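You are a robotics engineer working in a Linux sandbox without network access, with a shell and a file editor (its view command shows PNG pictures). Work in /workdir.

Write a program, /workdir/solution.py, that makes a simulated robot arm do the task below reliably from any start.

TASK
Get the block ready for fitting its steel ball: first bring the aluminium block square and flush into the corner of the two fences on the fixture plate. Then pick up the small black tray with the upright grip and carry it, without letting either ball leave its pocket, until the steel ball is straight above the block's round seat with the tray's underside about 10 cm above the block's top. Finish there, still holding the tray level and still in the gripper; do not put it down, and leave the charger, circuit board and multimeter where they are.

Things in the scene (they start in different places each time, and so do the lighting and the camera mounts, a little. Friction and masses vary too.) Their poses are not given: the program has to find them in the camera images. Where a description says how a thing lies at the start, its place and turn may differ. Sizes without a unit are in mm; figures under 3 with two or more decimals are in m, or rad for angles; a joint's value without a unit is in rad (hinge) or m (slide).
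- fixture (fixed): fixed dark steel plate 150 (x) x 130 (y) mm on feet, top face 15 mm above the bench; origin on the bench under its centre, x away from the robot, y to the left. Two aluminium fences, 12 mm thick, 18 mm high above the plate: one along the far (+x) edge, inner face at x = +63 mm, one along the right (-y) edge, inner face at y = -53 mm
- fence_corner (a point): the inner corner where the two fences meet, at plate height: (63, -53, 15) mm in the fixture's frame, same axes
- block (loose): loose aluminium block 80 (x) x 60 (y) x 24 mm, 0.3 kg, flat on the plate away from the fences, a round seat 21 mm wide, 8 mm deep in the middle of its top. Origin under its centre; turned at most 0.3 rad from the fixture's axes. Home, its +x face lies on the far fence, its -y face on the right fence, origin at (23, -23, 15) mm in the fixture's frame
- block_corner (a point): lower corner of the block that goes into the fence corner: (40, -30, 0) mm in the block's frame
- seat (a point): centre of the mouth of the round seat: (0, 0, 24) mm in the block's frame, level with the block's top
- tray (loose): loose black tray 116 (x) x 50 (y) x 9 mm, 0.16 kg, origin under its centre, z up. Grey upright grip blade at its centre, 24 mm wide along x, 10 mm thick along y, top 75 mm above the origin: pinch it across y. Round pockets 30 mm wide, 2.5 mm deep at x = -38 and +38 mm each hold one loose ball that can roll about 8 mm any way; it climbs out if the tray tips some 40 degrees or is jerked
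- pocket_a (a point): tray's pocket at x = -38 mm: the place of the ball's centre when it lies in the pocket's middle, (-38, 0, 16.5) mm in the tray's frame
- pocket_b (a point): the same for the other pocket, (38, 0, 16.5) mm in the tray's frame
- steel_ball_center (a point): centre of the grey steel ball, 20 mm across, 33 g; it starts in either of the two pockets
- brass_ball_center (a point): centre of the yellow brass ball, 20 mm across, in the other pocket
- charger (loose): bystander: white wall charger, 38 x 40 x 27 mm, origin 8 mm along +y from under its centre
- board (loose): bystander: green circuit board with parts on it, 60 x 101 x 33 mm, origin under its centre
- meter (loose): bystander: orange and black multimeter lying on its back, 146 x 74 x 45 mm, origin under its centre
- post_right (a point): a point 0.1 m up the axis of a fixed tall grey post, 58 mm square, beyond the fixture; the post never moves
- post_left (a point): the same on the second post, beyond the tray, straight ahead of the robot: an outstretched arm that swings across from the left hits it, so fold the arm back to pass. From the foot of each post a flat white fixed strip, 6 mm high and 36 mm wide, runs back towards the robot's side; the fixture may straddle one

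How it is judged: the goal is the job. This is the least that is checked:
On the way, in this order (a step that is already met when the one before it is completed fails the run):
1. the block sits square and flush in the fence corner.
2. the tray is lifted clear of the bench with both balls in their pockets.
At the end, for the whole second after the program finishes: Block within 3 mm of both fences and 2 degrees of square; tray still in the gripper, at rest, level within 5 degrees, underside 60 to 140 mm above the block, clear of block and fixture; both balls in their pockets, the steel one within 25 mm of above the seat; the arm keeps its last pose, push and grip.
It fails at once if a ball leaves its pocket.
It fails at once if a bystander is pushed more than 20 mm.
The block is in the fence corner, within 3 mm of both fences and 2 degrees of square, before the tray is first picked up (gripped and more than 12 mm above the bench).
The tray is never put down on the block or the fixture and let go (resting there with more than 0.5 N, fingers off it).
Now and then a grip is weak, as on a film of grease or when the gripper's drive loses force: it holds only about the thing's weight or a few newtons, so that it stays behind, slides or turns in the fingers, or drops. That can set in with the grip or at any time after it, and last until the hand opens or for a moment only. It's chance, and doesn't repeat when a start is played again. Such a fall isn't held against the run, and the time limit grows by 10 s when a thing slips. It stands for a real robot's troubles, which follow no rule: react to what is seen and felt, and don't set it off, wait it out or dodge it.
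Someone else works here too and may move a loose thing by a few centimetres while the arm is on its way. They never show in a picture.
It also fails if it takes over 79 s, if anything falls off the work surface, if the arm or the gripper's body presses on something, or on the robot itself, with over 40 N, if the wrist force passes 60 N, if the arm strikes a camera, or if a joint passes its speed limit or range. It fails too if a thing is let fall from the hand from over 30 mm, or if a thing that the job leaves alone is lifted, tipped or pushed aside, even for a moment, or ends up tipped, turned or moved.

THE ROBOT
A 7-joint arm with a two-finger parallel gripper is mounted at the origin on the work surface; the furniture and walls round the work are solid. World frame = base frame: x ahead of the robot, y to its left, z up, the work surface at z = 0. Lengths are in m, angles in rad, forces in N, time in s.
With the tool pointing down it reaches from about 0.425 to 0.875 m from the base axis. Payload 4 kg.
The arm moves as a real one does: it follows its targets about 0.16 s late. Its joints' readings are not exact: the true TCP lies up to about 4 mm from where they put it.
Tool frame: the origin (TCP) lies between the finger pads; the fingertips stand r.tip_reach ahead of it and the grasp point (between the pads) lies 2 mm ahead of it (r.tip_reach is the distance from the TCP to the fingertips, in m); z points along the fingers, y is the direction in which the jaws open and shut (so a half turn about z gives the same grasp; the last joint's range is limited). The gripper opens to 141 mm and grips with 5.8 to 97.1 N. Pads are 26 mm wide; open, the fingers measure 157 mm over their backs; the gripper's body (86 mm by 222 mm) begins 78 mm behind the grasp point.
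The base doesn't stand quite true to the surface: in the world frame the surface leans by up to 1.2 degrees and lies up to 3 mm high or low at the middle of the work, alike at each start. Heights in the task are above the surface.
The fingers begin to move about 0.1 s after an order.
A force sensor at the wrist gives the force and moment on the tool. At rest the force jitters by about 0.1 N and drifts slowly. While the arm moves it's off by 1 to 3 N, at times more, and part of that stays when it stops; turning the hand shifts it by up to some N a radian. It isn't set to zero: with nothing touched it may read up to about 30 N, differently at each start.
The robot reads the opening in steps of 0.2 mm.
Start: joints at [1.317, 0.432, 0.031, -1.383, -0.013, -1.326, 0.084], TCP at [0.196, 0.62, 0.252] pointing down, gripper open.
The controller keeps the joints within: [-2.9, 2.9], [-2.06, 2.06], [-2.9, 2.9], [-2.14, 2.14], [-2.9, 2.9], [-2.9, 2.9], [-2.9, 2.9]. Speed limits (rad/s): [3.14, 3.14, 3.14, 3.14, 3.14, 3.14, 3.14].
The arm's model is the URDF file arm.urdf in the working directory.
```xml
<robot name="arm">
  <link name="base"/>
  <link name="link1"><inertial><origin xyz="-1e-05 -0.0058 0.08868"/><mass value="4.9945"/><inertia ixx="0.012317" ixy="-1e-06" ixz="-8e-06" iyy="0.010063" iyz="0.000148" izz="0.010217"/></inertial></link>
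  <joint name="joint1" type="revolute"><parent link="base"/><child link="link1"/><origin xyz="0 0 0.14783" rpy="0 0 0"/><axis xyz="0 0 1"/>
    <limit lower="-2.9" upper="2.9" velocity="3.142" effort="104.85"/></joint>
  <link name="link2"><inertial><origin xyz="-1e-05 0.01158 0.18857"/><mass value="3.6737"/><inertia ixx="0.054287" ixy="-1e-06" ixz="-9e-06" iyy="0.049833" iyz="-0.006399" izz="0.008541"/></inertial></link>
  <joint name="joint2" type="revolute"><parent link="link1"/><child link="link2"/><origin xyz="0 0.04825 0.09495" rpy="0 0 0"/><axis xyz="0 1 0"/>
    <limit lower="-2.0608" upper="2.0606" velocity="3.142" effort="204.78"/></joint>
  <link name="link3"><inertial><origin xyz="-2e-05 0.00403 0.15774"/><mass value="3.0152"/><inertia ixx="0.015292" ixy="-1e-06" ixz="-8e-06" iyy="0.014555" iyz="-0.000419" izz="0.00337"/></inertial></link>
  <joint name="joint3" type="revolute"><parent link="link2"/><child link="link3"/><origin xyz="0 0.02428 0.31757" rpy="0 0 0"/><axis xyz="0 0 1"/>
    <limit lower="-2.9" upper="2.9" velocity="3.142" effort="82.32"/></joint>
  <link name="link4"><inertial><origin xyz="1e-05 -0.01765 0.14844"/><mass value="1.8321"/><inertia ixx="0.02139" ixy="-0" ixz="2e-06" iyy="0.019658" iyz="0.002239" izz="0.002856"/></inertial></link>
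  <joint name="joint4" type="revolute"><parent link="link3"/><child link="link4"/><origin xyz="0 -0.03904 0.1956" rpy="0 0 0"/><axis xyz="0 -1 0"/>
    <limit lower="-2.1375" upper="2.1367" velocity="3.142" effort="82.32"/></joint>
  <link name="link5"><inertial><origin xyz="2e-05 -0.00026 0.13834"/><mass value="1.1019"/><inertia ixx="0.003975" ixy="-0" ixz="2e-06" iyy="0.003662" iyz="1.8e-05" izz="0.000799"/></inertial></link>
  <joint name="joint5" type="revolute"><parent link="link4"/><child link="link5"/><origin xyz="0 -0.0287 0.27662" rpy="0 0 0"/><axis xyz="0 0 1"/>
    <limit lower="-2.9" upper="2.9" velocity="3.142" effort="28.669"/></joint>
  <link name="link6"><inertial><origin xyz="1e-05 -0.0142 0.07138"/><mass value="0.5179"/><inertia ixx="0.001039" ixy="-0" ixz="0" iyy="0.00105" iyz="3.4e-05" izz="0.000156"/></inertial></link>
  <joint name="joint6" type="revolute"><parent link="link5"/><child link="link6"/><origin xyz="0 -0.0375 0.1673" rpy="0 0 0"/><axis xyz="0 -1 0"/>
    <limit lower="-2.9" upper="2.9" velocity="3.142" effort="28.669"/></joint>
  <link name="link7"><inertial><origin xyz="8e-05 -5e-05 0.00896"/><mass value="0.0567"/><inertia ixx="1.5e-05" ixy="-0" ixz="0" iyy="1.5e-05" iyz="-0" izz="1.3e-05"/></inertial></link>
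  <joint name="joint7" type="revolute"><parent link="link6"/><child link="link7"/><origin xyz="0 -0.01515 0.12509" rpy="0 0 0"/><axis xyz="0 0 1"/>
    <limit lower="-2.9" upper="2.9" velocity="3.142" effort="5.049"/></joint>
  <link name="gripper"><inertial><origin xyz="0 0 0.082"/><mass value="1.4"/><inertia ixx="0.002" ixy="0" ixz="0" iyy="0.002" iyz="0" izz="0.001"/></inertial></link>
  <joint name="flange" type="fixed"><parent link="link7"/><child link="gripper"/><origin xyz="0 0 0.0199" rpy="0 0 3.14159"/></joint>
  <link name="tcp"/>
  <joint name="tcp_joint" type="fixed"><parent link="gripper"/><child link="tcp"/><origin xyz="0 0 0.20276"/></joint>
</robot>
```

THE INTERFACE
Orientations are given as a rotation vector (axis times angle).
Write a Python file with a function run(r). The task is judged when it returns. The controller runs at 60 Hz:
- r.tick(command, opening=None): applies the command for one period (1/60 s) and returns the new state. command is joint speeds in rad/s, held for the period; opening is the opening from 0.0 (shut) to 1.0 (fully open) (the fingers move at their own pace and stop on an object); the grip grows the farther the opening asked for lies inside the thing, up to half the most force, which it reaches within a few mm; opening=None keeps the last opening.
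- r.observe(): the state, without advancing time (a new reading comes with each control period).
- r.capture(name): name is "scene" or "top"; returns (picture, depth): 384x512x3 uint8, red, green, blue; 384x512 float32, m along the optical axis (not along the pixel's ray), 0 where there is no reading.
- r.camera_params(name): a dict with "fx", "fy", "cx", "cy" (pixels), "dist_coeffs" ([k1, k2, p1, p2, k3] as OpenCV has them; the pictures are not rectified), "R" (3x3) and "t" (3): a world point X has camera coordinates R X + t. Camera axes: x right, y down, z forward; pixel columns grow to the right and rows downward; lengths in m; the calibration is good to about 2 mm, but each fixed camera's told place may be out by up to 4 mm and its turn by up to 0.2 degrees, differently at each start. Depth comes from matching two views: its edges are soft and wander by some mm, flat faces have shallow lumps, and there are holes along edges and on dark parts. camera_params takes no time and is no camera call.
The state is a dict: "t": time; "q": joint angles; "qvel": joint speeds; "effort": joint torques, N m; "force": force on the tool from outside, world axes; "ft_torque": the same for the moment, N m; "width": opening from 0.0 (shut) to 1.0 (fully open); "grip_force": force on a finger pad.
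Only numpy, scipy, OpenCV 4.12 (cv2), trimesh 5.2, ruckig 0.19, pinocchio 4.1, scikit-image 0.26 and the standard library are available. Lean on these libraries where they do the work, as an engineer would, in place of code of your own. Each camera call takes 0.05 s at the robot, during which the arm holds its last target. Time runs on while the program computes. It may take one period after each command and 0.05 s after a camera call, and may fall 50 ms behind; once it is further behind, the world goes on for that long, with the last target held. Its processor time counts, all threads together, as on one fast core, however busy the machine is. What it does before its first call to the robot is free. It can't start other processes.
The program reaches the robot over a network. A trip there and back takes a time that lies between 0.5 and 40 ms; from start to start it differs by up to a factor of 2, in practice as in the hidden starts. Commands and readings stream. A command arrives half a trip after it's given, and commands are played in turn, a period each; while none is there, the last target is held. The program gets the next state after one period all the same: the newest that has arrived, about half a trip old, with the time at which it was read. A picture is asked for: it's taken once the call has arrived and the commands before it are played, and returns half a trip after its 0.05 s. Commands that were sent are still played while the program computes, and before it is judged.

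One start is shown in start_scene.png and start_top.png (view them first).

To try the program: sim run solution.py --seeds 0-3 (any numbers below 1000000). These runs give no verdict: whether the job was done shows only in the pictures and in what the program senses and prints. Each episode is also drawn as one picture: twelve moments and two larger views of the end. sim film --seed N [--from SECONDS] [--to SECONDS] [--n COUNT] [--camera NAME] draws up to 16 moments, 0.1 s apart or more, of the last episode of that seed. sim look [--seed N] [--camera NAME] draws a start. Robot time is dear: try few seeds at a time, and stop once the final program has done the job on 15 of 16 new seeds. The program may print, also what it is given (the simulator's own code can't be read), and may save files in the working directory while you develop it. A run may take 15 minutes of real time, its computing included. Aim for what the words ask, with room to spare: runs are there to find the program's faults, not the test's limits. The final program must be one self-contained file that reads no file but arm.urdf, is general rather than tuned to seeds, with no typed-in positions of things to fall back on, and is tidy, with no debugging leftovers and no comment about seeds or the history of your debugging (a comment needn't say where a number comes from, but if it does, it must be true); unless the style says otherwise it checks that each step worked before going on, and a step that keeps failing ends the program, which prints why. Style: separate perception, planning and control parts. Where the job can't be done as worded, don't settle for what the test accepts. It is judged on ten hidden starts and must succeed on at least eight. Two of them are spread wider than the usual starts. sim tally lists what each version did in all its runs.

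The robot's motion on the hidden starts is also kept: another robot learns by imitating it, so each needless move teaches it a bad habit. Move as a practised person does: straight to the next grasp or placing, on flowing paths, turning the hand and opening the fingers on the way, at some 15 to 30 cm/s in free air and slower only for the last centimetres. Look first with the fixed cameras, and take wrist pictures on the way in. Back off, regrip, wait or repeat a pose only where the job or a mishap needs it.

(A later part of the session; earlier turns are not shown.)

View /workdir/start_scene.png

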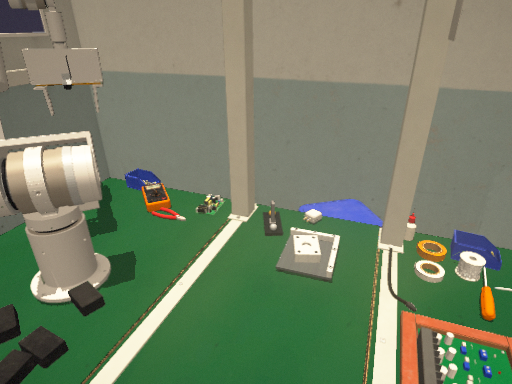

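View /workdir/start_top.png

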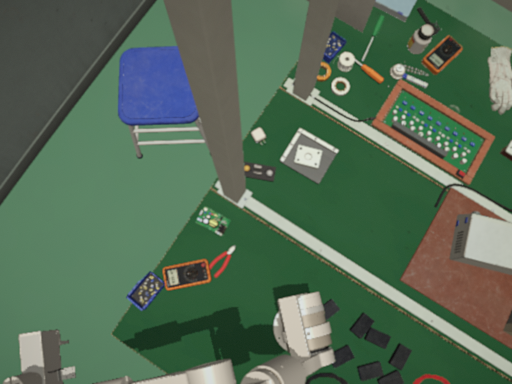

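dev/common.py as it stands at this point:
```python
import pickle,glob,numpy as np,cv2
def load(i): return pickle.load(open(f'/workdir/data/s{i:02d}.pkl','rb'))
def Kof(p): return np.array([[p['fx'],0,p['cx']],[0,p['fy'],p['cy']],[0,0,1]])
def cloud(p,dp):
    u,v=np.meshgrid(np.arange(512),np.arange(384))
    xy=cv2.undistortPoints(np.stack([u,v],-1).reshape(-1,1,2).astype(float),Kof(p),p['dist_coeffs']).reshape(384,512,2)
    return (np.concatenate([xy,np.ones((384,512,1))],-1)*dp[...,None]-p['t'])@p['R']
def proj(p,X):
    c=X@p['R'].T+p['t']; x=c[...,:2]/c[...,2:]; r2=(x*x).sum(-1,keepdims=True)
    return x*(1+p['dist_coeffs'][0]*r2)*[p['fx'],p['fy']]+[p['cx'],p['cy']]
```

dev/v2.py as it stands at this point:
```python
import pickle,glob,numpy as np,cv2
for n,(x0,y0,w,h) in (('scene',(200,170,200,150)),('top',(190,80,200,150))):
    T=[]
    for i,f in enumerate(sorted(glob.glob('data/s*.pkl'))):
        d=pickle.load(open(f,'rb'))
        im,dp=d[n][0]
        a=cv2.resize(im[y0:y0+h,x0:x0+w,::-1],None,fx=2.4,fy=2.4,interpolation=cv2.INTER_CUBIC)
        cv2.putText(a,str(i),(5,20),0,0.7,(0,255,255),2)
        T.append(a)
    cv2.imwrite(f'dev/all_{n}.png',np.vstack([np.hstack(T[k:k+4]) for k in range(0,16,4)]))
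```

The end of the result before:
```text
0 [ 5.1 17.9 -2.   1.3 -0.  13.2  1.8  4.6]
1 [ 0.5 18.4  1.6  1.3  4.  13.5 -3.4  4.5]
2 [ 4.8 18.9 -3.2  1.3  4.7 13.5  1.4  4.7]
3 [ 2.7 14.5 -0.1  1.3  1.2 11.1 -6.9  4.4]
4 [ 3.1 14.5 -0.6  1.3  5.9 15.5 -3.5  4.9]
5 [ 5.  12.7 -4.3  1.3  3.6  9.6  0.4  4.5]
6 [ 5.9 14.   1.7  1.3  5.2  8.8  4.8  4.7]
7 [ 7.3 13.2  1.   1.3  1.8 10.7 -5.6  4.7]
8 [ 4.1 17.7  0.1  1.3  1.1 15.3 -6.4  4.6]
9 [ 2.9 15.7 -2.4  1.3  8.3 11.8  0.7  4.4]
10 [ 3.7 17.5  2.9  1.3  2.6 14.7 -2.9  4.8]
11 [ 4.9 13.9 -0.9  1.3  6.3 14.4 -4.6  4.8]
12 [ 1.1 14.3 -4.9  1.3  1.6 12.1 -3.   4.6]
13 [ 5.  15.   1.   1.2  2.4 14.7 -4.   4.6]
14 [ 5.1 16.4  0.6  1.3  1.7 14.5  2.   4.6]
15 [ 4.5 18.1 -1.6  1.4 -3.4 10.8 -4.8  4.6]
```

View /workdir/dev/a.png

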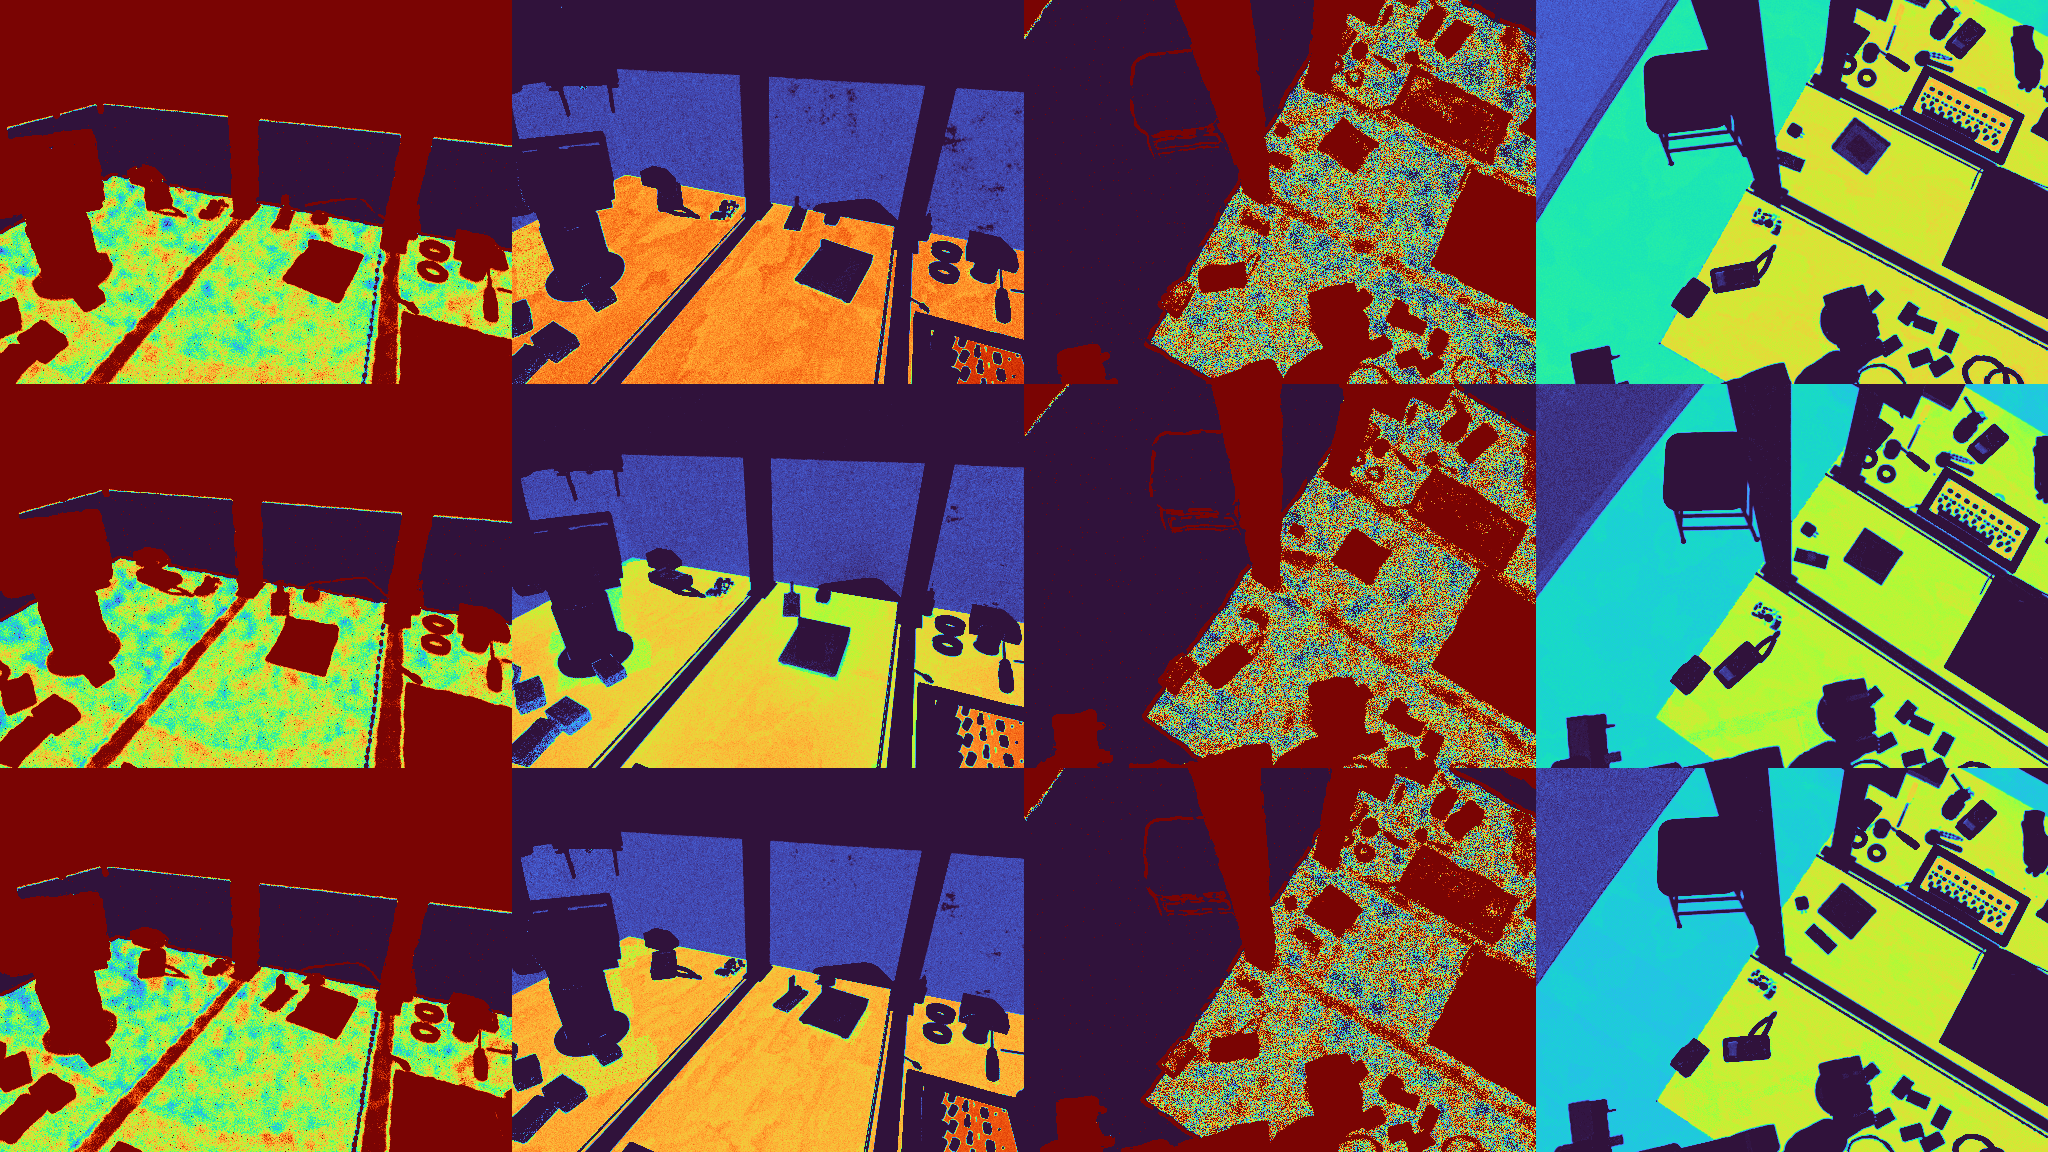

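```bash
cd /workdir/dev; cat > v8.py <<'E'
from common import *
np.set_printoptions(precision=4,suppress=True,linewidth=170)
d=pickle.load(open('../data/survey.pkl','rb'))
T=np.array([l[0] for l in d['log']]); Q=np.array([l[1]['q'] for l in d['log']]); t=np.array([l[1]['t'] for l in d['log']])
print(d['shots'][0][0]['q'])
for k in range(0,30,3): print(k,t[k],Q[k]-T[0],T[k]-T[0])
# fit delay + first-order lag on joint 1
from scipy.signal import lfilter
for dl in range(0,10):
  best=[]
  for tau in np.arange(0.01,0.2,0.005):
    a=np.exp(-1/60/tau); x=T[125:292,0]-T[125,0]; y=lfilter([1-a],[1,-a],np.r_[np.zeros(dl),x][:len(x)])
    best.append((np.std(Q[125:292,0]-y),tau))
  print(dl,min(best))
F=np.array([l[1]['force'] for l in d['log']]); Mo=np.array([l[1]['ft_torque'] for l in d['log']])
for k in range(290,410,4): print(k,F[k],Mo[k])
E
python v8.py
```

```text
[ 1.3143  0.4325  0.0343 -1.3834 -0.0098 -1.3235  0.0855]
0 0.125 [ 0.      0.     -0.      0.      0.      0.0001 -0.0001] [0. 0. 0. 0. 0. 0. 0.]
3 0.175 [ 0.     -0.     -0.      0.0001  0.      0.     -0.0001] [-0.0003 -0.0006 -0.     -0.0005  0.     -0.0001 -0.    ]
6 0.225 [-0.     -0.     -0.      0.0001  0.      0.0001 -0.    ] [-0.0013 -0.0028 -0.0001 -0.0026  0.     -0.0003 -0.    ]
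9 0.275 [ 0.     -0.0003 -0.      0.      0.      0.0001 -0.    ] [-0.0036 -0.0079 -0.0004 -0.0071  0.0001 -0.0008 -0.0001]
12 0.325 [-0.0001 -0.0016  0.     -0.      0.      0.0001 -0.    ] [-0.0075 -0.0164 -0.0008 -0.0148  0.0002 -0.0016 -0.0001]
15 0.375 [-0.0004 -0.0046  0.     -0.0007 -0.0002  0.0002 -0.    ] [-0.0133 -0.0288 -0.0014 -0.0261  0.0004 -0.0028 -0.0002]
18 0.425 [-0.0005 -0.0103 -0.0007 -0.0052 -0.0008 -0.0005 -0.0003] [-0.021  -0.0456 -0.0023 -0.0412  0.0007 -0.0044 -0.0004]
21 0.475 [-0.0011 -0.0191 -0.0015 -0.0137 -0.0012 -0.0021 -0.0006] [-0.0307 -0.0667 -0.0034 -0.0603  0.001  -0.0065 -0.0005]
24 0.525 [-0.0061 -0.0316 -0.0014 -0.0257 -0.0009 -0.0036 -0.0015] [-0.0424 -0.0921 -0.0046 -0.0832  0.0013 -0.009  -0.0007]
27 0.575 [-0.0146 -0.048  -0.0033 -0.0411 -0.0011 -0.0055 -0.0019] [-0.056  -0.1215 -0.0061 -0.1098  0.0017 -0.0118 -0.001 ]
0 (np.float64(0.015023791990544096), np.float64(0.16499999999999998))
1 (np.float64(0.011964127742576927), np.float64(0.15))
2 (np.float64(0.009155790879172006), np.float64(0.13499999999999998))
3 (np.float64(0.006657386886016131), np.float64(0.11999999999999998))
4 (np.float64(0.0046026718447666395), np.float64(0.10499999999999998))
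5 (np.float64(0.002665785001302331), np.float64(0.08499999999999998))
6 (np.float64(0.0014106832675470553), np.float64(0.06999999999999999))
7 (np.float64(0.0018964485548060872), np.float64(0.05499999999999999))
8 (np.float64(0.0021386433872764388), np.float64(0.034999999999999996))
9 (np.float64(0.0027510827363110943), np.float64(0.019999999999999997))
290 [ 3.9609  1.4768 -9.0366] [ 0.0016 -0.0455 -0.0041]
294 [ 3.8557  1.4425 -8.7765] [ 0.002  -0.0419 -0.0075]
298 [ 3.8771  1.5778 -8.9831] [ 0.0058 -0.0449  0.0014]
302 [ 3.6544  1.8495 -8.92  ] [ 0.0166 -0.0374  0.0006]
306 [ 2.9754  1.6001 -7.8883] [ 0.0386  0.0113 -0.0009]
310 [ 3.2903  1.4818 -7.4591] [ 0.0352  0.0068 -0.0048]
314 [ 2.0303  2.8684 -8.1403] [ 0.0814  0.0524 -0.008 ]
318 [ 2.9704  1.5023 -7.7329] [-0.0371  0.0926 -0.0064]
322 [ 4.2479  1.0323 -7.0735] [ 0.052   0.0114 -0.0085]
326 [ 4.2906  1.273  -7.4624] [ 0.0982 -0.045  -0.0034]
330 [ 3.7363  1.0224 -8.0926] [ 0.0235 -0.0272 -0.0067]
334 [ 4.7011  1.5388 -6.4505] [-0.0065 -0.0222 -0.0055]
338 [ 5.4686  2.4608 -7.7241] [ 0.0052 -0.0685  0.001 ]
342 [ 4.8244  1.6367 -8.6591] [-0.0324 -0.068  -0.0001]
346 [ 3.599   1.587  -8.6083] [-0.0552 -0.041   0.0002]
350 [ 4.7145 -0.1794 -8.378 ] [-0.0845 -0.1597 -0.0149]
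354 [ 4.2507  1.2753 -9.0887] [ 0.0631 -0.2183 -0.0008]
358 [ 3.7369  0.7141 -8.2111] [-0.0158 -0.1256 -0.0067]
362 [ 4.6607  0.8982 -9.8698] [-0.0421 -0.1278 -0.0044]
366 [  4.882    1.7014 -10.1068] [ 0.0269 -0.1589 -0.0026]
370 [ 4.2053  0.7863 -9.6642] [-0.0139 -0.1085 -0.0041]
374 [ 4.1081  1.4734 -9.5003] [-0.002  -0.0867 -0.0024]
378 [ 4.5314  1.8177 -8.8606] [ 0.0019 -0.0671  0.0028]
382 [ 4.3845  1.8898 -8.7135] [ 0.018  -0.0524 -0.0082]
386 [ 3.9913  1.9103 -8.8799] [ 0.0163 -0.0502 -0.0056]
390 [ 3.8687  1.9844 -8.8426] [ 0.0135 -0.0475  0.006 ]
394 [ 3.8459  2.2188 -8.8324] [ 0.0337 -0.0602 -0.0034]
398 [ 4.0512  2.1046 -8.7851] [ 0.0228 -0.0571 -0.0002]
402 [ 3.9159  2.0429 -8.8342] [ 0.0155 -0.0474 -0.0078]
406 [ 4.0182  2.2917 -8.8443] [ 0.0263 -0.0561  0.0014]
```

```bash
cd /workdir/dev; cat > p0_head.py <<'E'
"""Push the block into the fence corner, then hold the tray's steel ball over the block's seat.

Parts: geometry, perception (fixed cameras), planning (collision-aware joint paths),
control (path following, force-guided pushing, gripping) and the task that ties them together.
All poses are 4x4 matrices in the bench frame: the world frame, levelled to the measured bench.
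"""
import os
from dataclasses import dataclass

import cv2
import numpy as np
import pinocchio as pin
from scipy.interpolate import CubicSpline
from scipy.ndimage import uniform_filter1d
from scipy.optimize import least_squares
from scipy.spatial import cKDTree

cv2.setNumThreads(1)


class TaskError(Exception):
    """A step that cannot be done; the message says why."""


# ======================================================================================
# Geometry
# ======================================================================================

UP = np.array([0.0, 0.0, 1.0])


def pose(position=(0, 0, 0), rotvec=(0, 0, 0)):
    T = np.eye(4)
    T[:3, :3] = pin.exp3(np.array(rotvec, float))
    T[:3, 3] = position
    return T


def flat_pose(x, y, z, yaw):
    return pose((x, y, z), (0, 0, yaw))


def yaw_of(T):
    return np.arctan2(T[1, 0], T[0, 0])


def tilt_of(T):
    return np.arccos(np.clip(T[2, 2], -1, 1))


def inverse(T):
    return np.linalg.inv(T)


def apply(T, points):
    return np.asarray(points) @ T[:3, :3].T + T[:3, 3]


def blend(A, B, share):
    """The pose that lies the given share of the way from A to B."""
    turn = pose(rotvec=share * pin.log3(B[:3, :3] @ A[:3, :3].T))
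    T = turn @ A
    T[:3, 3] = A[:3, 3] + share * (B[:3, 3] - A[:3, 3])
    return T


def shifted(T, offset):
    return pose(offset) @ T


def spaced(low, high, step):
    return np.linspace(low, high, int(np.ceil((high - low) / step - 1e-9)) + 1)


def grid_points(xs, ys, zs):
    return np.stack(np.meshgrid(xs, ys, zs, indexing="ij"), -1).reshape(-1, 3)


@dataclass
class Box:
    low: tuple
    high: tuple
    frame: np.ndarray = None

    def at(self, frame):
        return Box(self.low, self.high, frame)

    def distance(self, points):
        """Signed distance of the points from the box, and the direction in which it grows."""
        frame = np.eye(4) if self.frame is None else self.frame
        low, high = np.array(self.low), np.array(self.high)
        local = (points - frame[:3, 3]) @ frame[:3, :3] - (low + high) / 2
        excess = np.abs(local) - (high - low) / 2
        deepest = excess.max(-1, keepdims=True)
        away = np.where(deepest > 0, np.maximum(excess, 0), excess == deepest)
        length = np.linalg.norm(away, axis=-1, keepdims=True)
        distance = np.where(deepest > 0, length, deepest)[..., 0]
        return distance, (np.copysign(away, local) / length) @ frame[:3, :3].T


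# The things of the task, each in its own frame.
PLATE_TOP = 0.015
PLATE = Box((-0.075, -0.065, 0.005), (0.075, 0.065, PLATE_TOP))
FAR_FENCE = Box((0.063, -0.065, PLATE_TOP), (0.075, 0.065, 0.033))
RIGHT_FENCE = Box((-0.075, -0.065, PLATE_TOP), (0.075, -0.053, 0.033))
FIXTURE_BULK = Box((-0.075, -0.065, -0.05), (0.075, 0.065, 0.039))
BLOCK = Box((-0.040, -0.030, 0.0), (0.040, 0.030, 0.024))
BLOCK_HOME = pose((0.023, -0.023, PLATE_TOP))
SEAT = np.array([0.0, 0.0, 0.024])
TRAY = Box((-0.058, -0.025, 0.0), (0.058, 0.025, 0.009))
TRAY_BULK = Box((-0.058, -0.025, -0.05), (0.058, 0.025, 0.027))
BLADE = Box((-0.012, -0.005, 0.0), (0.012, 0.005, 0.075))
POCKETS = np.array([[-0.038, 0.0, 0.0165], [0.038, 0.0, 0.0165]])
BALL_RADIUS = 0.010
BALL_PLAY = 0.008
POST = Box((-0.029, -0.029, -1.0), (0.029, 0.029, 3.0))


def fence_gaps(fixture, block):
    """Widest gap between the block and the far fence, the same for the right fence, and its turn."""
    relative = inverse(fixture) @ block
    far = apply(relative, [[0.040, -0.030, 0], [0.040, 0.030, 0]])[:, 0]
    right = apply(relative, [[-0.040, -0.030, 0], [0.040, -0.030, 0]])[:, 1]
    return FAR_FENCE.low[0] - far.min(), right.max() - RIGHT_FENCE.high[1], yaw_of(relative)


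E
cat > p1_perc.py <<'E'
# ======================================================================================
# Perception
# ======================================================================================

DEPTH_TOLERANCE = {"scene": 0.011, "top": 0.015}
TRUST = {"scene": 0.65, "top": 0.35}
MAP_STEP = 0.004


class Camera:
    """A fixed camera; `frame` is its pose."""

    def __init__(self, name, params):
        self.name = name
        self.focal = np.array([params["fx"], params["fy"]])
        self.centre = np.array([params["cx"], params["cy"]])
        self.distortion = np.array(params["dist_coeffs"], float)
        extrinsic = np.eye(4)
        extrinsic[:3, :3], extrinsic[:3, 3] = params["R"], params["t"]
        self.frame = inverse(extrinsic)

    def project(self, points):
        """Pixels and depths of points."""
        local = (points - self.frame[:3, 3]) @ self.frame[:3, :3]
        depth = np.maximum(local[..., 2], 1e-3)
        x, y = local[..., 0] / depth, local[..., 1] / depth
        k1, k2, p1, p2, k3 = self.distortion
        rr = np.minimum(x * x + y * y, 2.0)
        radial = 1 + rr * (k1 + rr * (k2 + rr * k3))
        u = x * radial + 2 * p1 * x * y + p2 * (rr + 2 * x * x)
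        v = y * radial + 2 * p2 * x * y + p1 * (rr + 2 * y * y)
        return np.stack([u, v], -1) * self.focal + self.centre, depth

    def unproject(self, pixels, depths):
        (fx, fy), (cx, cy) = self.focal, self.centre
        K = np.array([[fx, 0, cx], [0, fy, cy], [0, 0, 1]])
        rays = cv2.undistortPoints(pixels.astype(float)[:, None], K, self.distortion)[:, 0]
        return apply(self.frame, np.c_[rays, np.ones(len(rays))] * depths[:, None])


class View:
    """One picture with depth, and the measures taken from it."""

    def __init__(self, camera, picture, depth):
        self.camera = camera
        self.tolerance = DEPTH_TOLERANCE[camera.name]
        self.depth = cv2.medianBlur(depth, 3)
        self.nearest = cv2.erode(np.where(self.depth > 0, self.depth, np.float32(9)), np.ones((5, 5)))
        red, green, blue = cv2.split(picture.astype(np.float32))
        greenness = (green - np.maximum(red, blue)) / (green + 5)
        self.green = greenness > 0.2
        self.yellow = (red - blue > 0.4 * red + 10) & (red > green)
        bench_level = np.median(green[::4, ::4][greenness[::4, ::4] > 0.3])
        self.colours = {"metal": ~self.green, "black": ~self.green & (green < 0.9 * bench_level)}
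        # Pictures in which a thing of that colour stands out high from what surrounds it.
        self.contrast = {"metal": red, "black": -green - 1.5 * np.maximum(green - red, 0)}

    def cloud(self, mask=True, stride=2):
        """Points of the masked pixels, without those on jumps in depth."""
        solid = (self.depth > 0) & (self.depth - self.nearest < 0.04) & mask
        rows, columns = np.nonzero(solid[::stride, ::stride])
        pixels = np.c_[columns, rows] * stride
        return self.camera.unproject(pixels, self.depth[pixels[:, 1], pixels[:, 0]])

    def locate(self, points):
        """Pixel indices of points, their depths, and whether they are in the picture."""
        pixels, depths = self.camera.project(points)
        whole = np.rint(pixels).astype(int)
        held = np.clip(whole, 0, np.array(self.depth.shape[::-1]) - 1)
        return (held[..., 1], held[..., 0]), depths, (whole == held).all(-1)

    def evidence(self, points, colour):
        """+1 where a surface of that colour is seen at the point, -1 where not, 0 where hidden."""
        index, depths, inside = self.locate(points)
        seen = self.depth[index]
        beyond = np.where(seen > 0, seen - depths, 0)
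        match = self.colours[colour][index] & (beyond < self.tolerance)
        return np.where(inside & (beyond > -self.tolerance), np.where(match, 1, -1), 0)

    def unhidden(self, points):
        index, depths, inside = self.locate(points)
        return inside & (self.nearest[index] > depths - 0.028)


class Shape:
    """What a thing looks like: level patches to search for and edges to fit precisely."""

    def __init__(self, colour, boxes, covered=(), sides=False):
        self.colour, self.boxes, self.covered = colour, boxes, covered
        self.levels = sorted({box.high[2] for box in boxes})
        edges = [self._edges(box, sides) for box in boxes]
        self.points, self.tangents, self.normals, self.outwards = map(np.vstack, zip(*edges))
        self.reach = np.linalg.norm(self.points[:, :2], axis=1).max() + 0.014

    @staticmethod
    def _edges(box, sides):
        """Points round the top (and side) faces, with tangent, face normal and outward direction."""
        axes, bounds, rows = np.eye(3), np.array([box.low, box.high]), []
        faces = [(2, 1)] + [(axis, end) for axis in (0, 1) for end in (0, 1) if sides]
        for axis, end in faces:
            for across in {0, 1, 2} - {axis}:
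                along = 3 - axis - across
                for edge in (0, 1):
                    if across == 2 and edge == 1:
                        continue
                    for s in spaced(*bounds[:, along], 0.004)[1:-1]:
                        point = (axes[axis] * bounds[end] + axes[across] * bounds[edge]
                                 + axes[along] * s)
                        rows.append((point, axes[along], axes[axis] * (2 * end - 1),
                                     axes[across] * (2 * edge - 1)))
        return np.array(rows).transpose(1, 0, 2)

    def patch(self, level, xy):
        """Which of the points lie on the top face at that level, and which just round it."""
        def distance(boxes):
            gaps = [np.maximum(box.low[:2] - xy, xy - box.high[:2]).max(-1) for box in boxes]
            return np.min(gaps + [np.ones(xy.shape[:-1])], axis=0)

        own = distance([box for box in self.boxes if box.high[2] == level])
        above = distance([box for box in self.boxes if box.high[2] > level] + list(self.covered))
        return (own < -0.001) & (above > 0), (own > 0.003) & (own < 0.013)


FIXTURE_SHAPE = Shape("metal", [PLATE, FAR_FENCE, RIGHT_FENCE])
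BLOCK_SHAPE = Shape("metal", [BLOCK], sides=True)
TRAY_SHAPE = Shape("black", [TRAY], sides=True,
                   covered=[Box((-0.05, -0.011, 0), (0.05, 0.011, 0.03))])


def search_flat(views, shape, height, low, high, yaws):
    """Best-matching pose of a shape lying flat at a height within an x, y window, and its score."""
    half = int(np.ceil(shape.reach / MAP_STEP))
    xs, ys = (np.arange(a - half * MAP_STEP, b + (half + 1) * MAP_STEP, MAP_STEP)
              for a, b in zip(low, high))
    maps = []
    for level in shape.levels:
        points = grid_points(xs, ys, [height + level]).reshape(len(xs), len(ys), 3)
        votes = np.array([view.evidence(points, shape.colour) for view in views])
        evidence = votes.sum(0) / np.maximum(np.abs(votes).sum(0), 1)
        maps += [evidence, np.maximum(evidence, 0)]
    maps = np.dstack(maps).astype(np.float32)
    offsets = np.arange(-half, half + 1) * MAP_STEP
    cells = grid_points(offsets, offsets, [0]).reshape(len(offsets), len(offsets), 3)
    best = (-np.inf, None)
    for yaw in yaws:
        local = apply(flat_pose(0, 0, 0, -yaw), cells)[..., :2]
        layers = []
        for level in shape.levels:
            face, ring = shape.patch(level, local)
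            layers += [face / face.sum(), -1.0 * ring / ring.sum()]
        template = (np.dstack(layers) / len(shape.levels)).astype(np.float32)
        _, score, _, (j, i) = cv2.minMaxLoc(cv2.matchTemplate(maps, template, cv2.TM_CCORR))
        if score > best[0]:
            best = (score, flat_pose(xs[i + half], ys[j + half], height, yaw))
    return best[1], best[0]


def measure_edges(view, shape, T, reach, usable):
    """Edge points seen in a view: the points, their normals in the picture, their misfit, weights."""
    points = apply(T, shape.points)
    to_camera = (view.camera.frame[:3, 3] - points) @ T[:3, :3]
    facing = (to_camera * shape.normals).sum(1) > 0.1 * np.linalg.norm(to_camera, axis=1)
    outline = (to_camera * shape.outwards).sum(1) < 0
    lit_top = (shape.normals[:, 2] > 0) & (shape.colour == "metal")
    keep = facing & (outline | lit_top) & usable & view.unhidden(points)
    if not keep.any():
        return np.zeros((0, 3)), np.zeros((0, 2)), np.zeros(0), np.zeros(0)
    points = points[keep]
    pixels = view.camera.project(points)[0]
    along, out = (view.camera.project(points + 0.001 * d[keep] @ T[:3, :3].T)[0] - pixels
                  for d in (shape.tangents, shape.outwards))
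    normals = along[:, ::-1] * [1, -1] / np.linalg.norm(along, axis=1, keepdims=True)
    normals *= np.sign((normals * out).sum(1, keepdims=True))
    steps = np.arange(-reach - 1, reach + 1.01, 0.25)
    probe = (pixels[:, None] + steps[:, None] * normals[:, None]).astype(np.float32)
    profile = cv2.remap(view.contrast[shape.colour], probe[..., 0], probe[..., 1], cv2.INTER_LINEAR)
    drop = profile[:, :-8] - profile[:, 8:]
    steps = steps[4:-4]
    peak = (drop * np.exp(-0.5 * (steps / reach) ** 2)).argmax(1)
    strength = drop[np.arange(len(drop)), peak]
    crest = np.maximum(drop - 0.7 * strength[:, None], 0) * (np.abs(steps - steps[peak, None]) < 1.1)
    misfit = (crest * steps).sum(1) / (crest.sum(1) + 1e-6)
    return points, normals, misfit, np.clip((strength - 8) / 30, 0, 1)


FLAT_FREEDOM = np.array([0.01, 0.01, 1e-6, 1e-6, 1e-6, 0.1])


def fit_edges(views, shape, T, freedom=FLAT_FREEDOM, usable=True):
    """Refine a pose on the pictures' edges; `freedom` is how far it may move on its own six axes."""
    moved = np.zeros(6)
    for reach in (3.0, 2.5, 2.0, 1.5, 1.5):
        hessian, gradient = np.diag(freedom ** -2.0), -moved / freedom ** 2
        for view in views:
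            points, normals, misfit, weights = measure_edges(view, shape, T, reach, usable)
            axes = T[:3, :3].T[:, None]
            motions = np.concatenate([axes + 0 * points, np.cross(axes, points - T[:3, 3])])
            flow = view.camera.project(points + 1e-4 * motions)[0] - view.camera.project(points)[0]
            slopes = (flow * normals).sum(-1) / 1e-4
            weights = weights * TRUST[view.camera.name] / (1 + (2 * misfit / reach) ** 2)
            hessian += (slopes * weights) @ slopes.T
            gradient += (slopes * weights) @ misfit
        step = np.linalg.solve(hessian, gradient)
        T, moved = T @ pose(step[:3], step[3:]), moved + step
    return T


def fit_bench(view):
    """Transform from the frame the camera is told in to a frame whose z = 0 is the bench it sees."""
    points = view.cloud(cv2.erode(view.green.astype(np.uint8), np.ones((5, 5))) > 0, stride=3)
    points = points[(np.abs(points[:, 2]) < 0.04) & (points[:, 0] > 0.15)
                    & (np.linalg.norm(points, axis=1) < 0.9)]
    if len(points) < 200:
        raise TaskError(f"the bench is not seen by the {view.camera.name} camera")
    design = np.c_[points[:, :2], np.ones(len(points))]
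    inliers = np.ones(len(points), bool)
    for _ in range(3):
        plane = np.linalg.lstsq(design[inliers], points[inliers, 2], rcond=None)[0]
        misfit = np.abs(design @ plane - points[:, 2])
        inliers = misfit < 4 * np.median(misfit)
    return pose((0, 0, -plane[2]), (-plane[1], plane[0], 0))


def find_posts(points):
    """Poses of the two posts: the places where points stand above each other all the way up."""
    points = points[(points[:, 2] > 0.1) & (points[:, 2] < 0.42)]
    posts = []
    for _ in range(2):
        cells, owner = np.unique(np.floor(points[:, :2] / 0.02) @ [1, 1j], return_inverse=True)
        storeys = np.zeros((len(cells), 21), bool)
        storeys[owner, (points[:, 2] / 0.02).astype(int)] = True
        heights = storeys.sum(1)
        if not len(cells) or heights.max() < 12:
            raise TaskError("the two posts are not seen")
        seed = points[owner == heights.argmax(), :2].mean(0)
        near = np.linalg.norm(points[:, :2] - seed, axis=1) < 0.095
        shell = points[near][::max(1, near.sum() // 300)]
        middle = (np.percentile(shell, 3, axis=0) + np.percentile(shell, 97, axis=0)) / 2

        def misfit(x):
            return POST.at(flat_pose(x[0], x[1], 0, x[2])).distance(shell)[0]

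        x = min(([middle[0], middle[1], yaw] for yaw in np.arange(0, 1.57, 0.13)),
                key=lambda guess: np.abs(misfit(guess)).sum())
        x = least_squares(misfit, x, loss="soft_l1", f_scale=0.002, x_scale=[0.01, 0.01, 0.2]).x
        posts.append(flat_pose(x[0], x[1], 0, x[2]))
        points = points[~near]
    return posts


class Perception:
    """Keeps the poses of the things, as seen by the two fixed cameras."""

    FOUND = 0.3

    def __init__(self, robot):
        self.robot = robot
        self.cameras = {name: Camera(name, robot.camera_params(name)) for name in TRUST}
        self.base = self.posts = self.clutter = self.window = None
        self.fixture = self.block = self.tray = self.steel = None

    def look(self, names=("scene", "top")):
        shots = [(name, self.robot.capture(name)) for name in names]
        return [View(self.cameras[name], *shot) for name, shot in shots]

    def level(self, views):
        """Put both cameras and the robot's base into the bench frame."""
        scene, top = (fit_bench(view) for view in views)
        for view, to_bench in zip(views, (scene, top)):
            view.camera.frame = to_bench @ view.camera.frame
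        self.base = blend(scene, top, 0.25)

    def survey(self, views, on_robot):
        """Find everything; `on_robot` tells which points belong to the robot."""
        points = np.vstack([view.cloud() for view in views])
        points = points[(points[:, 2] > 0.09) & (np.linalg.norm(points[:, :2], axis=1) < 1.0)]
        points = points[~on_robot(points)]
        places = np.array([post[:2, 3] for post in find_posts(points)])
        self.window = (places.min(0) - [0.3, 0.2], places.max(0) + [0.15, 0.2])
        self._find_fixture(views)
        points = np.vstack([view.cloud() for view in views])
        points = points[(points[:, 2] > 0.09) & (np.linalg.norm(points[:, :2], axis=1) < 1.0)]
        points = points[~on_robot(points)]
        self.posts = find_posts(points)
        for post in self.posts:
            points = points[POST.at(post).distance(points)[0] > 0.025]
        _, first, counts = np.unique(np.floor(points / 0.02) @ [1, 1e3, 1e6],
                                     return_index=True, return_counts=True)
        self.clutter = points[first[counts >= 3]]
        if not self.find_block(views):
            raise TaskError("the block is not seen on the fixture")
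        if not self.find_tray(views):
            raise TaskError("the tray is not seen on the bench")
        self.steel = self.steel_pocket(views, self.tray)
        if self.steel is None:
            raise TaskError("the brass ball is not seen, so the steel one cannot be told from it")

    def _find_fixture(self, views):
        """Find the fixture, and shift the cameras so that they agree on its place."""
        rough, score = search_flat(views, FIXTURE_SHAPE, 0.0, *self.window, np.arange(-1.2, 1.3, 0.12))
        if score < self.FOUND:
            raise TaskError("the fixture is not seen")
        fits = [fit_edges([view], FIXTURE_SHAPE, fit_edges([view], FIXTURE_SHAPE, rough))
                for view in views]
        self.fixture = blend(*fits, TRUST["top"])
        for view, fit in zip(views, fits):
            view.camera.frame = shifted(view.camera.frame, self.fixture[:3, 3] - fit[:3, 3])

    def find_block(self, views):
        """Update the block's pose; False if too little of it is seen."""
        middle = self.fixture[:2, 3]
        rough, score = search_flat(views, BLOCK_SHAPE, PLATE_TOP, middle - 0.07, middle + 0.07,
                                   yaw_of(self.fixture) + np.arange(-0.7, 0.71, 0.1))
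        if score < self.FOUND:
            return False
        # Edges beside a fence are left out: the fence's own edges would be taken for them.
        edges = apply(inverse(self.fixture) @ rough, BLOCK_SHAPE.points)
        usable = (edges[:, 0] < FAR_FENCE.low[0] - 0.01) & (edges[:, 1] > RIGHT_FENCE.high[1] + 0.01)
        self.block = fit_edges(views, BLOCK_SHAPE, rough, usable=usable)
        return True

    def find_tray(self, views):
        """Update the pose of the tray on the bench; False if too little of it is seen."""
        if self.tray is None:
            window, yaws = self.window, np.arange(-1.5, 1.6, 0.15)
        else:
            window = (self.tray[:2, 3] - 0.08, self.tray[:2, 3] + 0.08)
            yaws = yaw_of(self.tray) + np.arange(-0.6, 0.61, 0.1)
        rough, score = search_flat(views, TRAY_SHAPE, 0.0, *window, yaws)
        if score < self.FOUND:
            return False
        self.tray = fit_edges(views, TRAY_SHAPE, rough)
        return True

    @staticmethod
    def steel_pocket(views, tray):
        """The pocket opposite the yellow ball, in the tray's frame; None if no yellow is seen."""
        span = spaced(-0.012, 0.012, 0.002)
        counts = np.zeros(2)
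        for view in views:
            for k, pocket in enumerate(POCKETS):
                index, _, inside = view.locate(apply(tray, pocket + grid_points(span, span, [0])))
                counts[k] += (view.yellow[index] & inside).sum()
        if counts.max() < 10 + 2 * counts.min():
            return None
        return POCKETS[counts.argmin()]


E
cat > tp.py <<'E'
import time,sys
exec(open('p0_head.py').read()+open('p1_perc.py').read())
from common import load
np.set_printoptions(precision=4,suppress=True,linewidth=170)
class Fake:
    def __init__(s,d,k=0): s.d=d; s.k=k
    def camera_params(s,n): return s.d[n+'_p']
    def capture(s,n): return s.d[n][s.k]
_sf=search_flat; scores=[]
def search_flat(*a):
    o=_sf(*a); scores.append(round(o[1],2)); return o
def xyy(T): return np.array([T[0,3],T[1,3],yaw_of(T)])
def draw(view,things,pic,c,f=5,w=48,h=36):
    u=np.rint(view.camera.project(c)[0]).astype(int); x0,y0=u-[w,h]
    im=cv2.resize(cv2.getRectSubPix(pic[...,::-1].copy(),(2*w+1,2*h+1),(float(u[0]),float(u[1]))),None,fx=f,fy=f,interpolation=cv2.INTER_CUBIC)
    for sh,T in things:
        P=measure_edges(view,sh,T,1.5,True)[0]
        for p in view.camera.project(P)[0]: cv2.circle(im,tuple(np.rint((p-[x0,y0]+.5)*f-.5).astype(int).tolist()),1,(0,0,255),-1)
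    return im
if __name__=='__main__':
  tiles={'scene':[],'top':[]}; out=[]
  for i in range(16):
    d=load(i); scores.clear(); t0=time.process_time()
    P=Perception(Fake(d)); V=P.look(); P.level(V); f0=[v.camera.frame[:2,3].copy() for v in V]
    P.survey(V,lambda p:(np.hypot(p[:,0],p[:,1])<0.25)|(p[:,1]>0.2)); dt=time.process_time()-t0
    sh=(V[0].camera.frame[:2,3]-f0[0])-(V[1].camera.frame[:2,3]-f0[1])
    b=[xyy(inverse(P.block)@fit_edges([v],BLOCK_SHAPE,P.block))*1000 for v in V]; t=[xyy(inverse(P.tray)@fit_edges([v],TRAY_SHAPE,P.tray))*1000 for v in V]
    post=sorted(P.posts,key=lambda p:-p[1,3])
    print(i,'%.2f'%dt,scores,'fx',xyy(P.fixture),'bl',xyy(inverse(P.fixture)@P.block),'tr',xyy(P.tray),P.steel[0],'post/tray',xyy(inverse(P.tray)@post[0])[:2])
    print('     cam diff',np.round(sh*1000,1),'block',np.round(b[0]-b[1],1),'tray',np.round(t[0]-t[1],1),'posts',xyy(post[0]),xyy(post[1]),len(P.clutter))
    out.append(dict(base=P.base,posts=P.posts,clutter=P.clutter,fixture=P.fixture,block=P.block,tray=P.tray,steel=P.steel,cams=[c.frame for c in P.cameras.values()]))
    for v in V: tiles[v.camera.name].append(draw(v,[(FIXTURE_SHAPE,P.fixture),(BLOCK_SHAPE,P.block),(TRAY_SHAPE,P.tray)],d[v.camera.name][0][0],(P.fixture[:3,3]*.55+P.tray[:3,3]*.45),4,60,44))
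  for n in tiles: cv2.imwrite(f'all_{n}.png',np.vstack([np.hstack(tiles[n][k:k+4]) for k in range(0,16,4)]))
  import pickle; pickle.dump(out,open('scenes.pkl','wb'))
E
OMP_NUM_THREADS=1 OPENBLAS_NUM_THREADS=1 python tp.py
```

```text
0 0.86 [0.53, 0.94, 0.65] fx [ 0.4529 -0.3478  0.3544] bl [-0.0059  0.0127 -0.1464] tr [ 0.5444 -0.1137  0.6295] 0.038 post/tray [0.0112 0.1224]
     cam diff [-4.   8.4] block [ 2.5  1.8 -0.5] tray [ 0.1 -0.2 -1.1] posts [ 0.4814 -0.0081  2.0941] [ 0.6966 -0.3811  2.1082] 93
1 0.73 [0.61, 0.95, 0.74] fx [ 0.4057 -0.3218  0.5118] bl [-0.0123  0.0083  0.2653] tr [ 0.4946 -0.1364  0.8378] 0.038 post/tray [0.0839 0.0934]
     cam diff [5.4 2.1] block [2.1 1.1 0.2] tray [ 1.  -1.  -4.3] posts [ 0.4814 -0.0116  0.5148] [ 0.6961 -0.3861  2.1018] 90
2 0.71 [0.7, 0.94, 0.82] fx [ 0.5105 -0.3015  0.366 ] bl [-0.0071  0.0103 -0.2741] tr [ 0.47   -0.1807  0.2996] -0.038 post/tray [0.0631 0.1632]
     cam diff [ 5.6 -1.3] block [ 1.1  1.9 -4.8] tray [  2.2  -0.3 -11.7] posts [ 0.4822 -0.0061  2.1007] [ 0.6978 -0.3793  2.1262] 98
3 0.72 [0.71, 0.96, 0.65] fx [ 0.418  -0.4066  0.4167] bl [-0.0099 -0.0019  0.0171] tr [ 0.5381 -0.1089  0.8474] 0.038 post/tray [0.0333 0.112 ]
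     cam diff [-2.   0.7] block [1.9 1.1 8.8] tray [-0.1  0.9 13.2] posts [ 0.4761 -0.0098  2.096 ] [ 0.6918 -0.3818  2.103 ] 97
4 0.68 [0.68, 0.89, 0.82] fx [ 0.4479 -0.2622  0.5918] bl [-0.0145  0.0118  0.2299] tr [ 0.4487 -0.1139  0.5261] 0.038 post/tray [0.0798 0.074 ]
     cam diff [-0.5  1.1] block [ 1.8  0.5 14.3] tray [ 1.3 -0.5  2.4] posts [ 0.4805 -0.0098  2.0914] [ 0.6962 -0.382   2.1109] 103
5 0.81 [0.76, 0.93, 0.87] fx [ 0.5336 -0.3339  0.5473] bl [-0.0217  0.0054 -0.2032] tr [ 0.5274 -0.1434  0.7635] 0.038 post/tray [0.0607 0.1288]
     cam diff [-0.1 -5.3] block [2.7 2.2 2.7] tray [ 2.1 -0.5 -0.5] posts [ 0.4821 -0.0084  2.0837] [ 0.6991 -0.3833  2.1112] 96
6 0.77 [0.74, 0.96, 0.75] fx [ 0.4274 -0.3101  0.6142] bl [-0.0175  0.0107  0.1373] tr [ 0.4308 -0.1625  0.0609] 0.038 post/tray [0.06   0.1496]
     cam diff [ 2.2 -0.3] block [2.  0.6 3.6] tray [ 1.6  0.6 -3.5] posts [ 0.4816 -0.0096  2.1137] [ 0.6973 -0.3817  2.0904] 115
7 0.96 [0.72, 0.96, 0.69] fx [ 0.4464 -0.2942  0.3504] bl [ 0.0026  0.0102 -0.2297] tr [ 0.5365 -0.1256  0.5029] 0.038 post/tray [0.0077 0.1263]
     cam diff [-0.  -0.6] block [1.4 1.9 6.1] tray [ 0.4 -1.8  2.4] posts [ 0.4823 -0.0112  2.084 ] [ 0.6963 -0.3833  2.1155] 99
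8 0.77 [0.68, 0.96, 0.92] fx [ 0.4486 -0.4122  0.616 ] bl [-0.0043  0.0129  0.2439] tr [ 0.4796 -0.2587  0.4167] -0.038 post/tray [0.104  0.2282]
     cam diff [ 7.9 -0.8] block [ 1.7  1.4 -4.1] tray [0.2 0.9 1.5] posts [ 0.4824 -0.0079  2.1034] [ 0.6983 -0.3825  2.0895] 113
9 0.87 [0.59, 0.93, 0.85] fx [ 0.4881 -0.3992  0.3871] bl [-0.0166  0.0125  0.2088] tr [ 0.4806 -0.2264  0.6212] 0.038 post/tray [0.1268 0.1756]
     cam diff [6.6 2.5] block [1.9 1.1 1.6] tray [ 1.8 -1.1 -3.6] posts [ 0.4815 -0.0099  2.114 ] [ 0.6955 -0.381   2.1017] 91
10 0.73 [0.59, 0.88, 0.9] fx [ 0.5156 -0.3874  0.3801] bl [-0.0086 -0.0008  0.2113] tr [ 0.4629 -0.2141  0.118 ] 0.038 post/tray [0.043  0.2013]
     cam diff [2.9 4.2] block [ 3.1  1.9 -6.7] tray [2.8 1.  3.1] posts [ 0.4819 -0.0091  2.0999] [ 0.6956 -0.382   2.0981] 112
11 0.85 [0.49, 0.93, 0.76] fx [ 0.4653 -0.3199  0.3494] bl [-0.0044  0.011   0.0081] tr [ 0.4887 -0.1067  0.6965] -0.038 post/tray [0.0547 0.0778]
     cam diff [3.1 4.5] block [ 1.9  1.2 10.2] tray [-0.  -1.7  3.7] posts [ 0.4807 -0.012   2.0906] [ 0.6947 -0.3839  2.1001] 127
12 0.71 [0.82, 0.93, 0.84] fx [ 0.4021 -0.2757  0.3403] bl [-0.0211  0.0143 -0.2229] tr [ 0.5343 -0.1546  0.3313] 0.038 post/tray [-0.0055  0.1564]
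     cam diff [-3.4 -2.1] block [1.1 1.7 3.5] tray [ 3.3  0.1 -9.4] posts [ 0.4782 -0.0085  2.0939] [ 0.6943 -0.3827  2.1126] 105
13 0.94 [0.63, 0.91, 0.83] fx [ 0.5373 -0.2948  0.426 ] bl [-0.0222  0.0144 -0.3038] tr [ 0.5448 -0.1526  0.5474] -0.038 post/tray [0.0198 0.1536]
     cam diff [8.  0.1] block [ 1.6  2.6 -1.2] tray [ 2.  -1.3  1.5] posts [ 0.4818 -0.0112  2.1271] [ 0.6956 -0.383   2.1072] 101
14 0.87 [0.56, 0.92, 0.76] fx [ 0.5141 -0.3968  0.6921] bl [-0.0036  0.0069  0.0418] tr [ 0.4073 -0.2552  0.2081] -0.038 post/tray [0.1224 0.2287]
     cam diff [1.9 5.2] block [2.8 1.3 2.7] tray [2.8 1.6 2.4] posts [ 0.4797 -0.0061  2.1183] [ 0.6955 -0.3789  2.1128] 98
15 0.76 [0.64, 0.96, 0.43] fx [ 0.4056 -0.3262  0.3449] bl [-0.0085  0.     -0.088 ] tr [ 0.4486 -0.1607  0.8549] 0.038 post/tray [0.1354 0.074 ]
     cam diff [0.3 5.4] block [1.9 1.7 2.5] tray [ 1.3 -1.8 -8.8] posts [ 0.4817 -0.0099  2.0928] [ 0.6955 -0.3836  2.0912] 91
```

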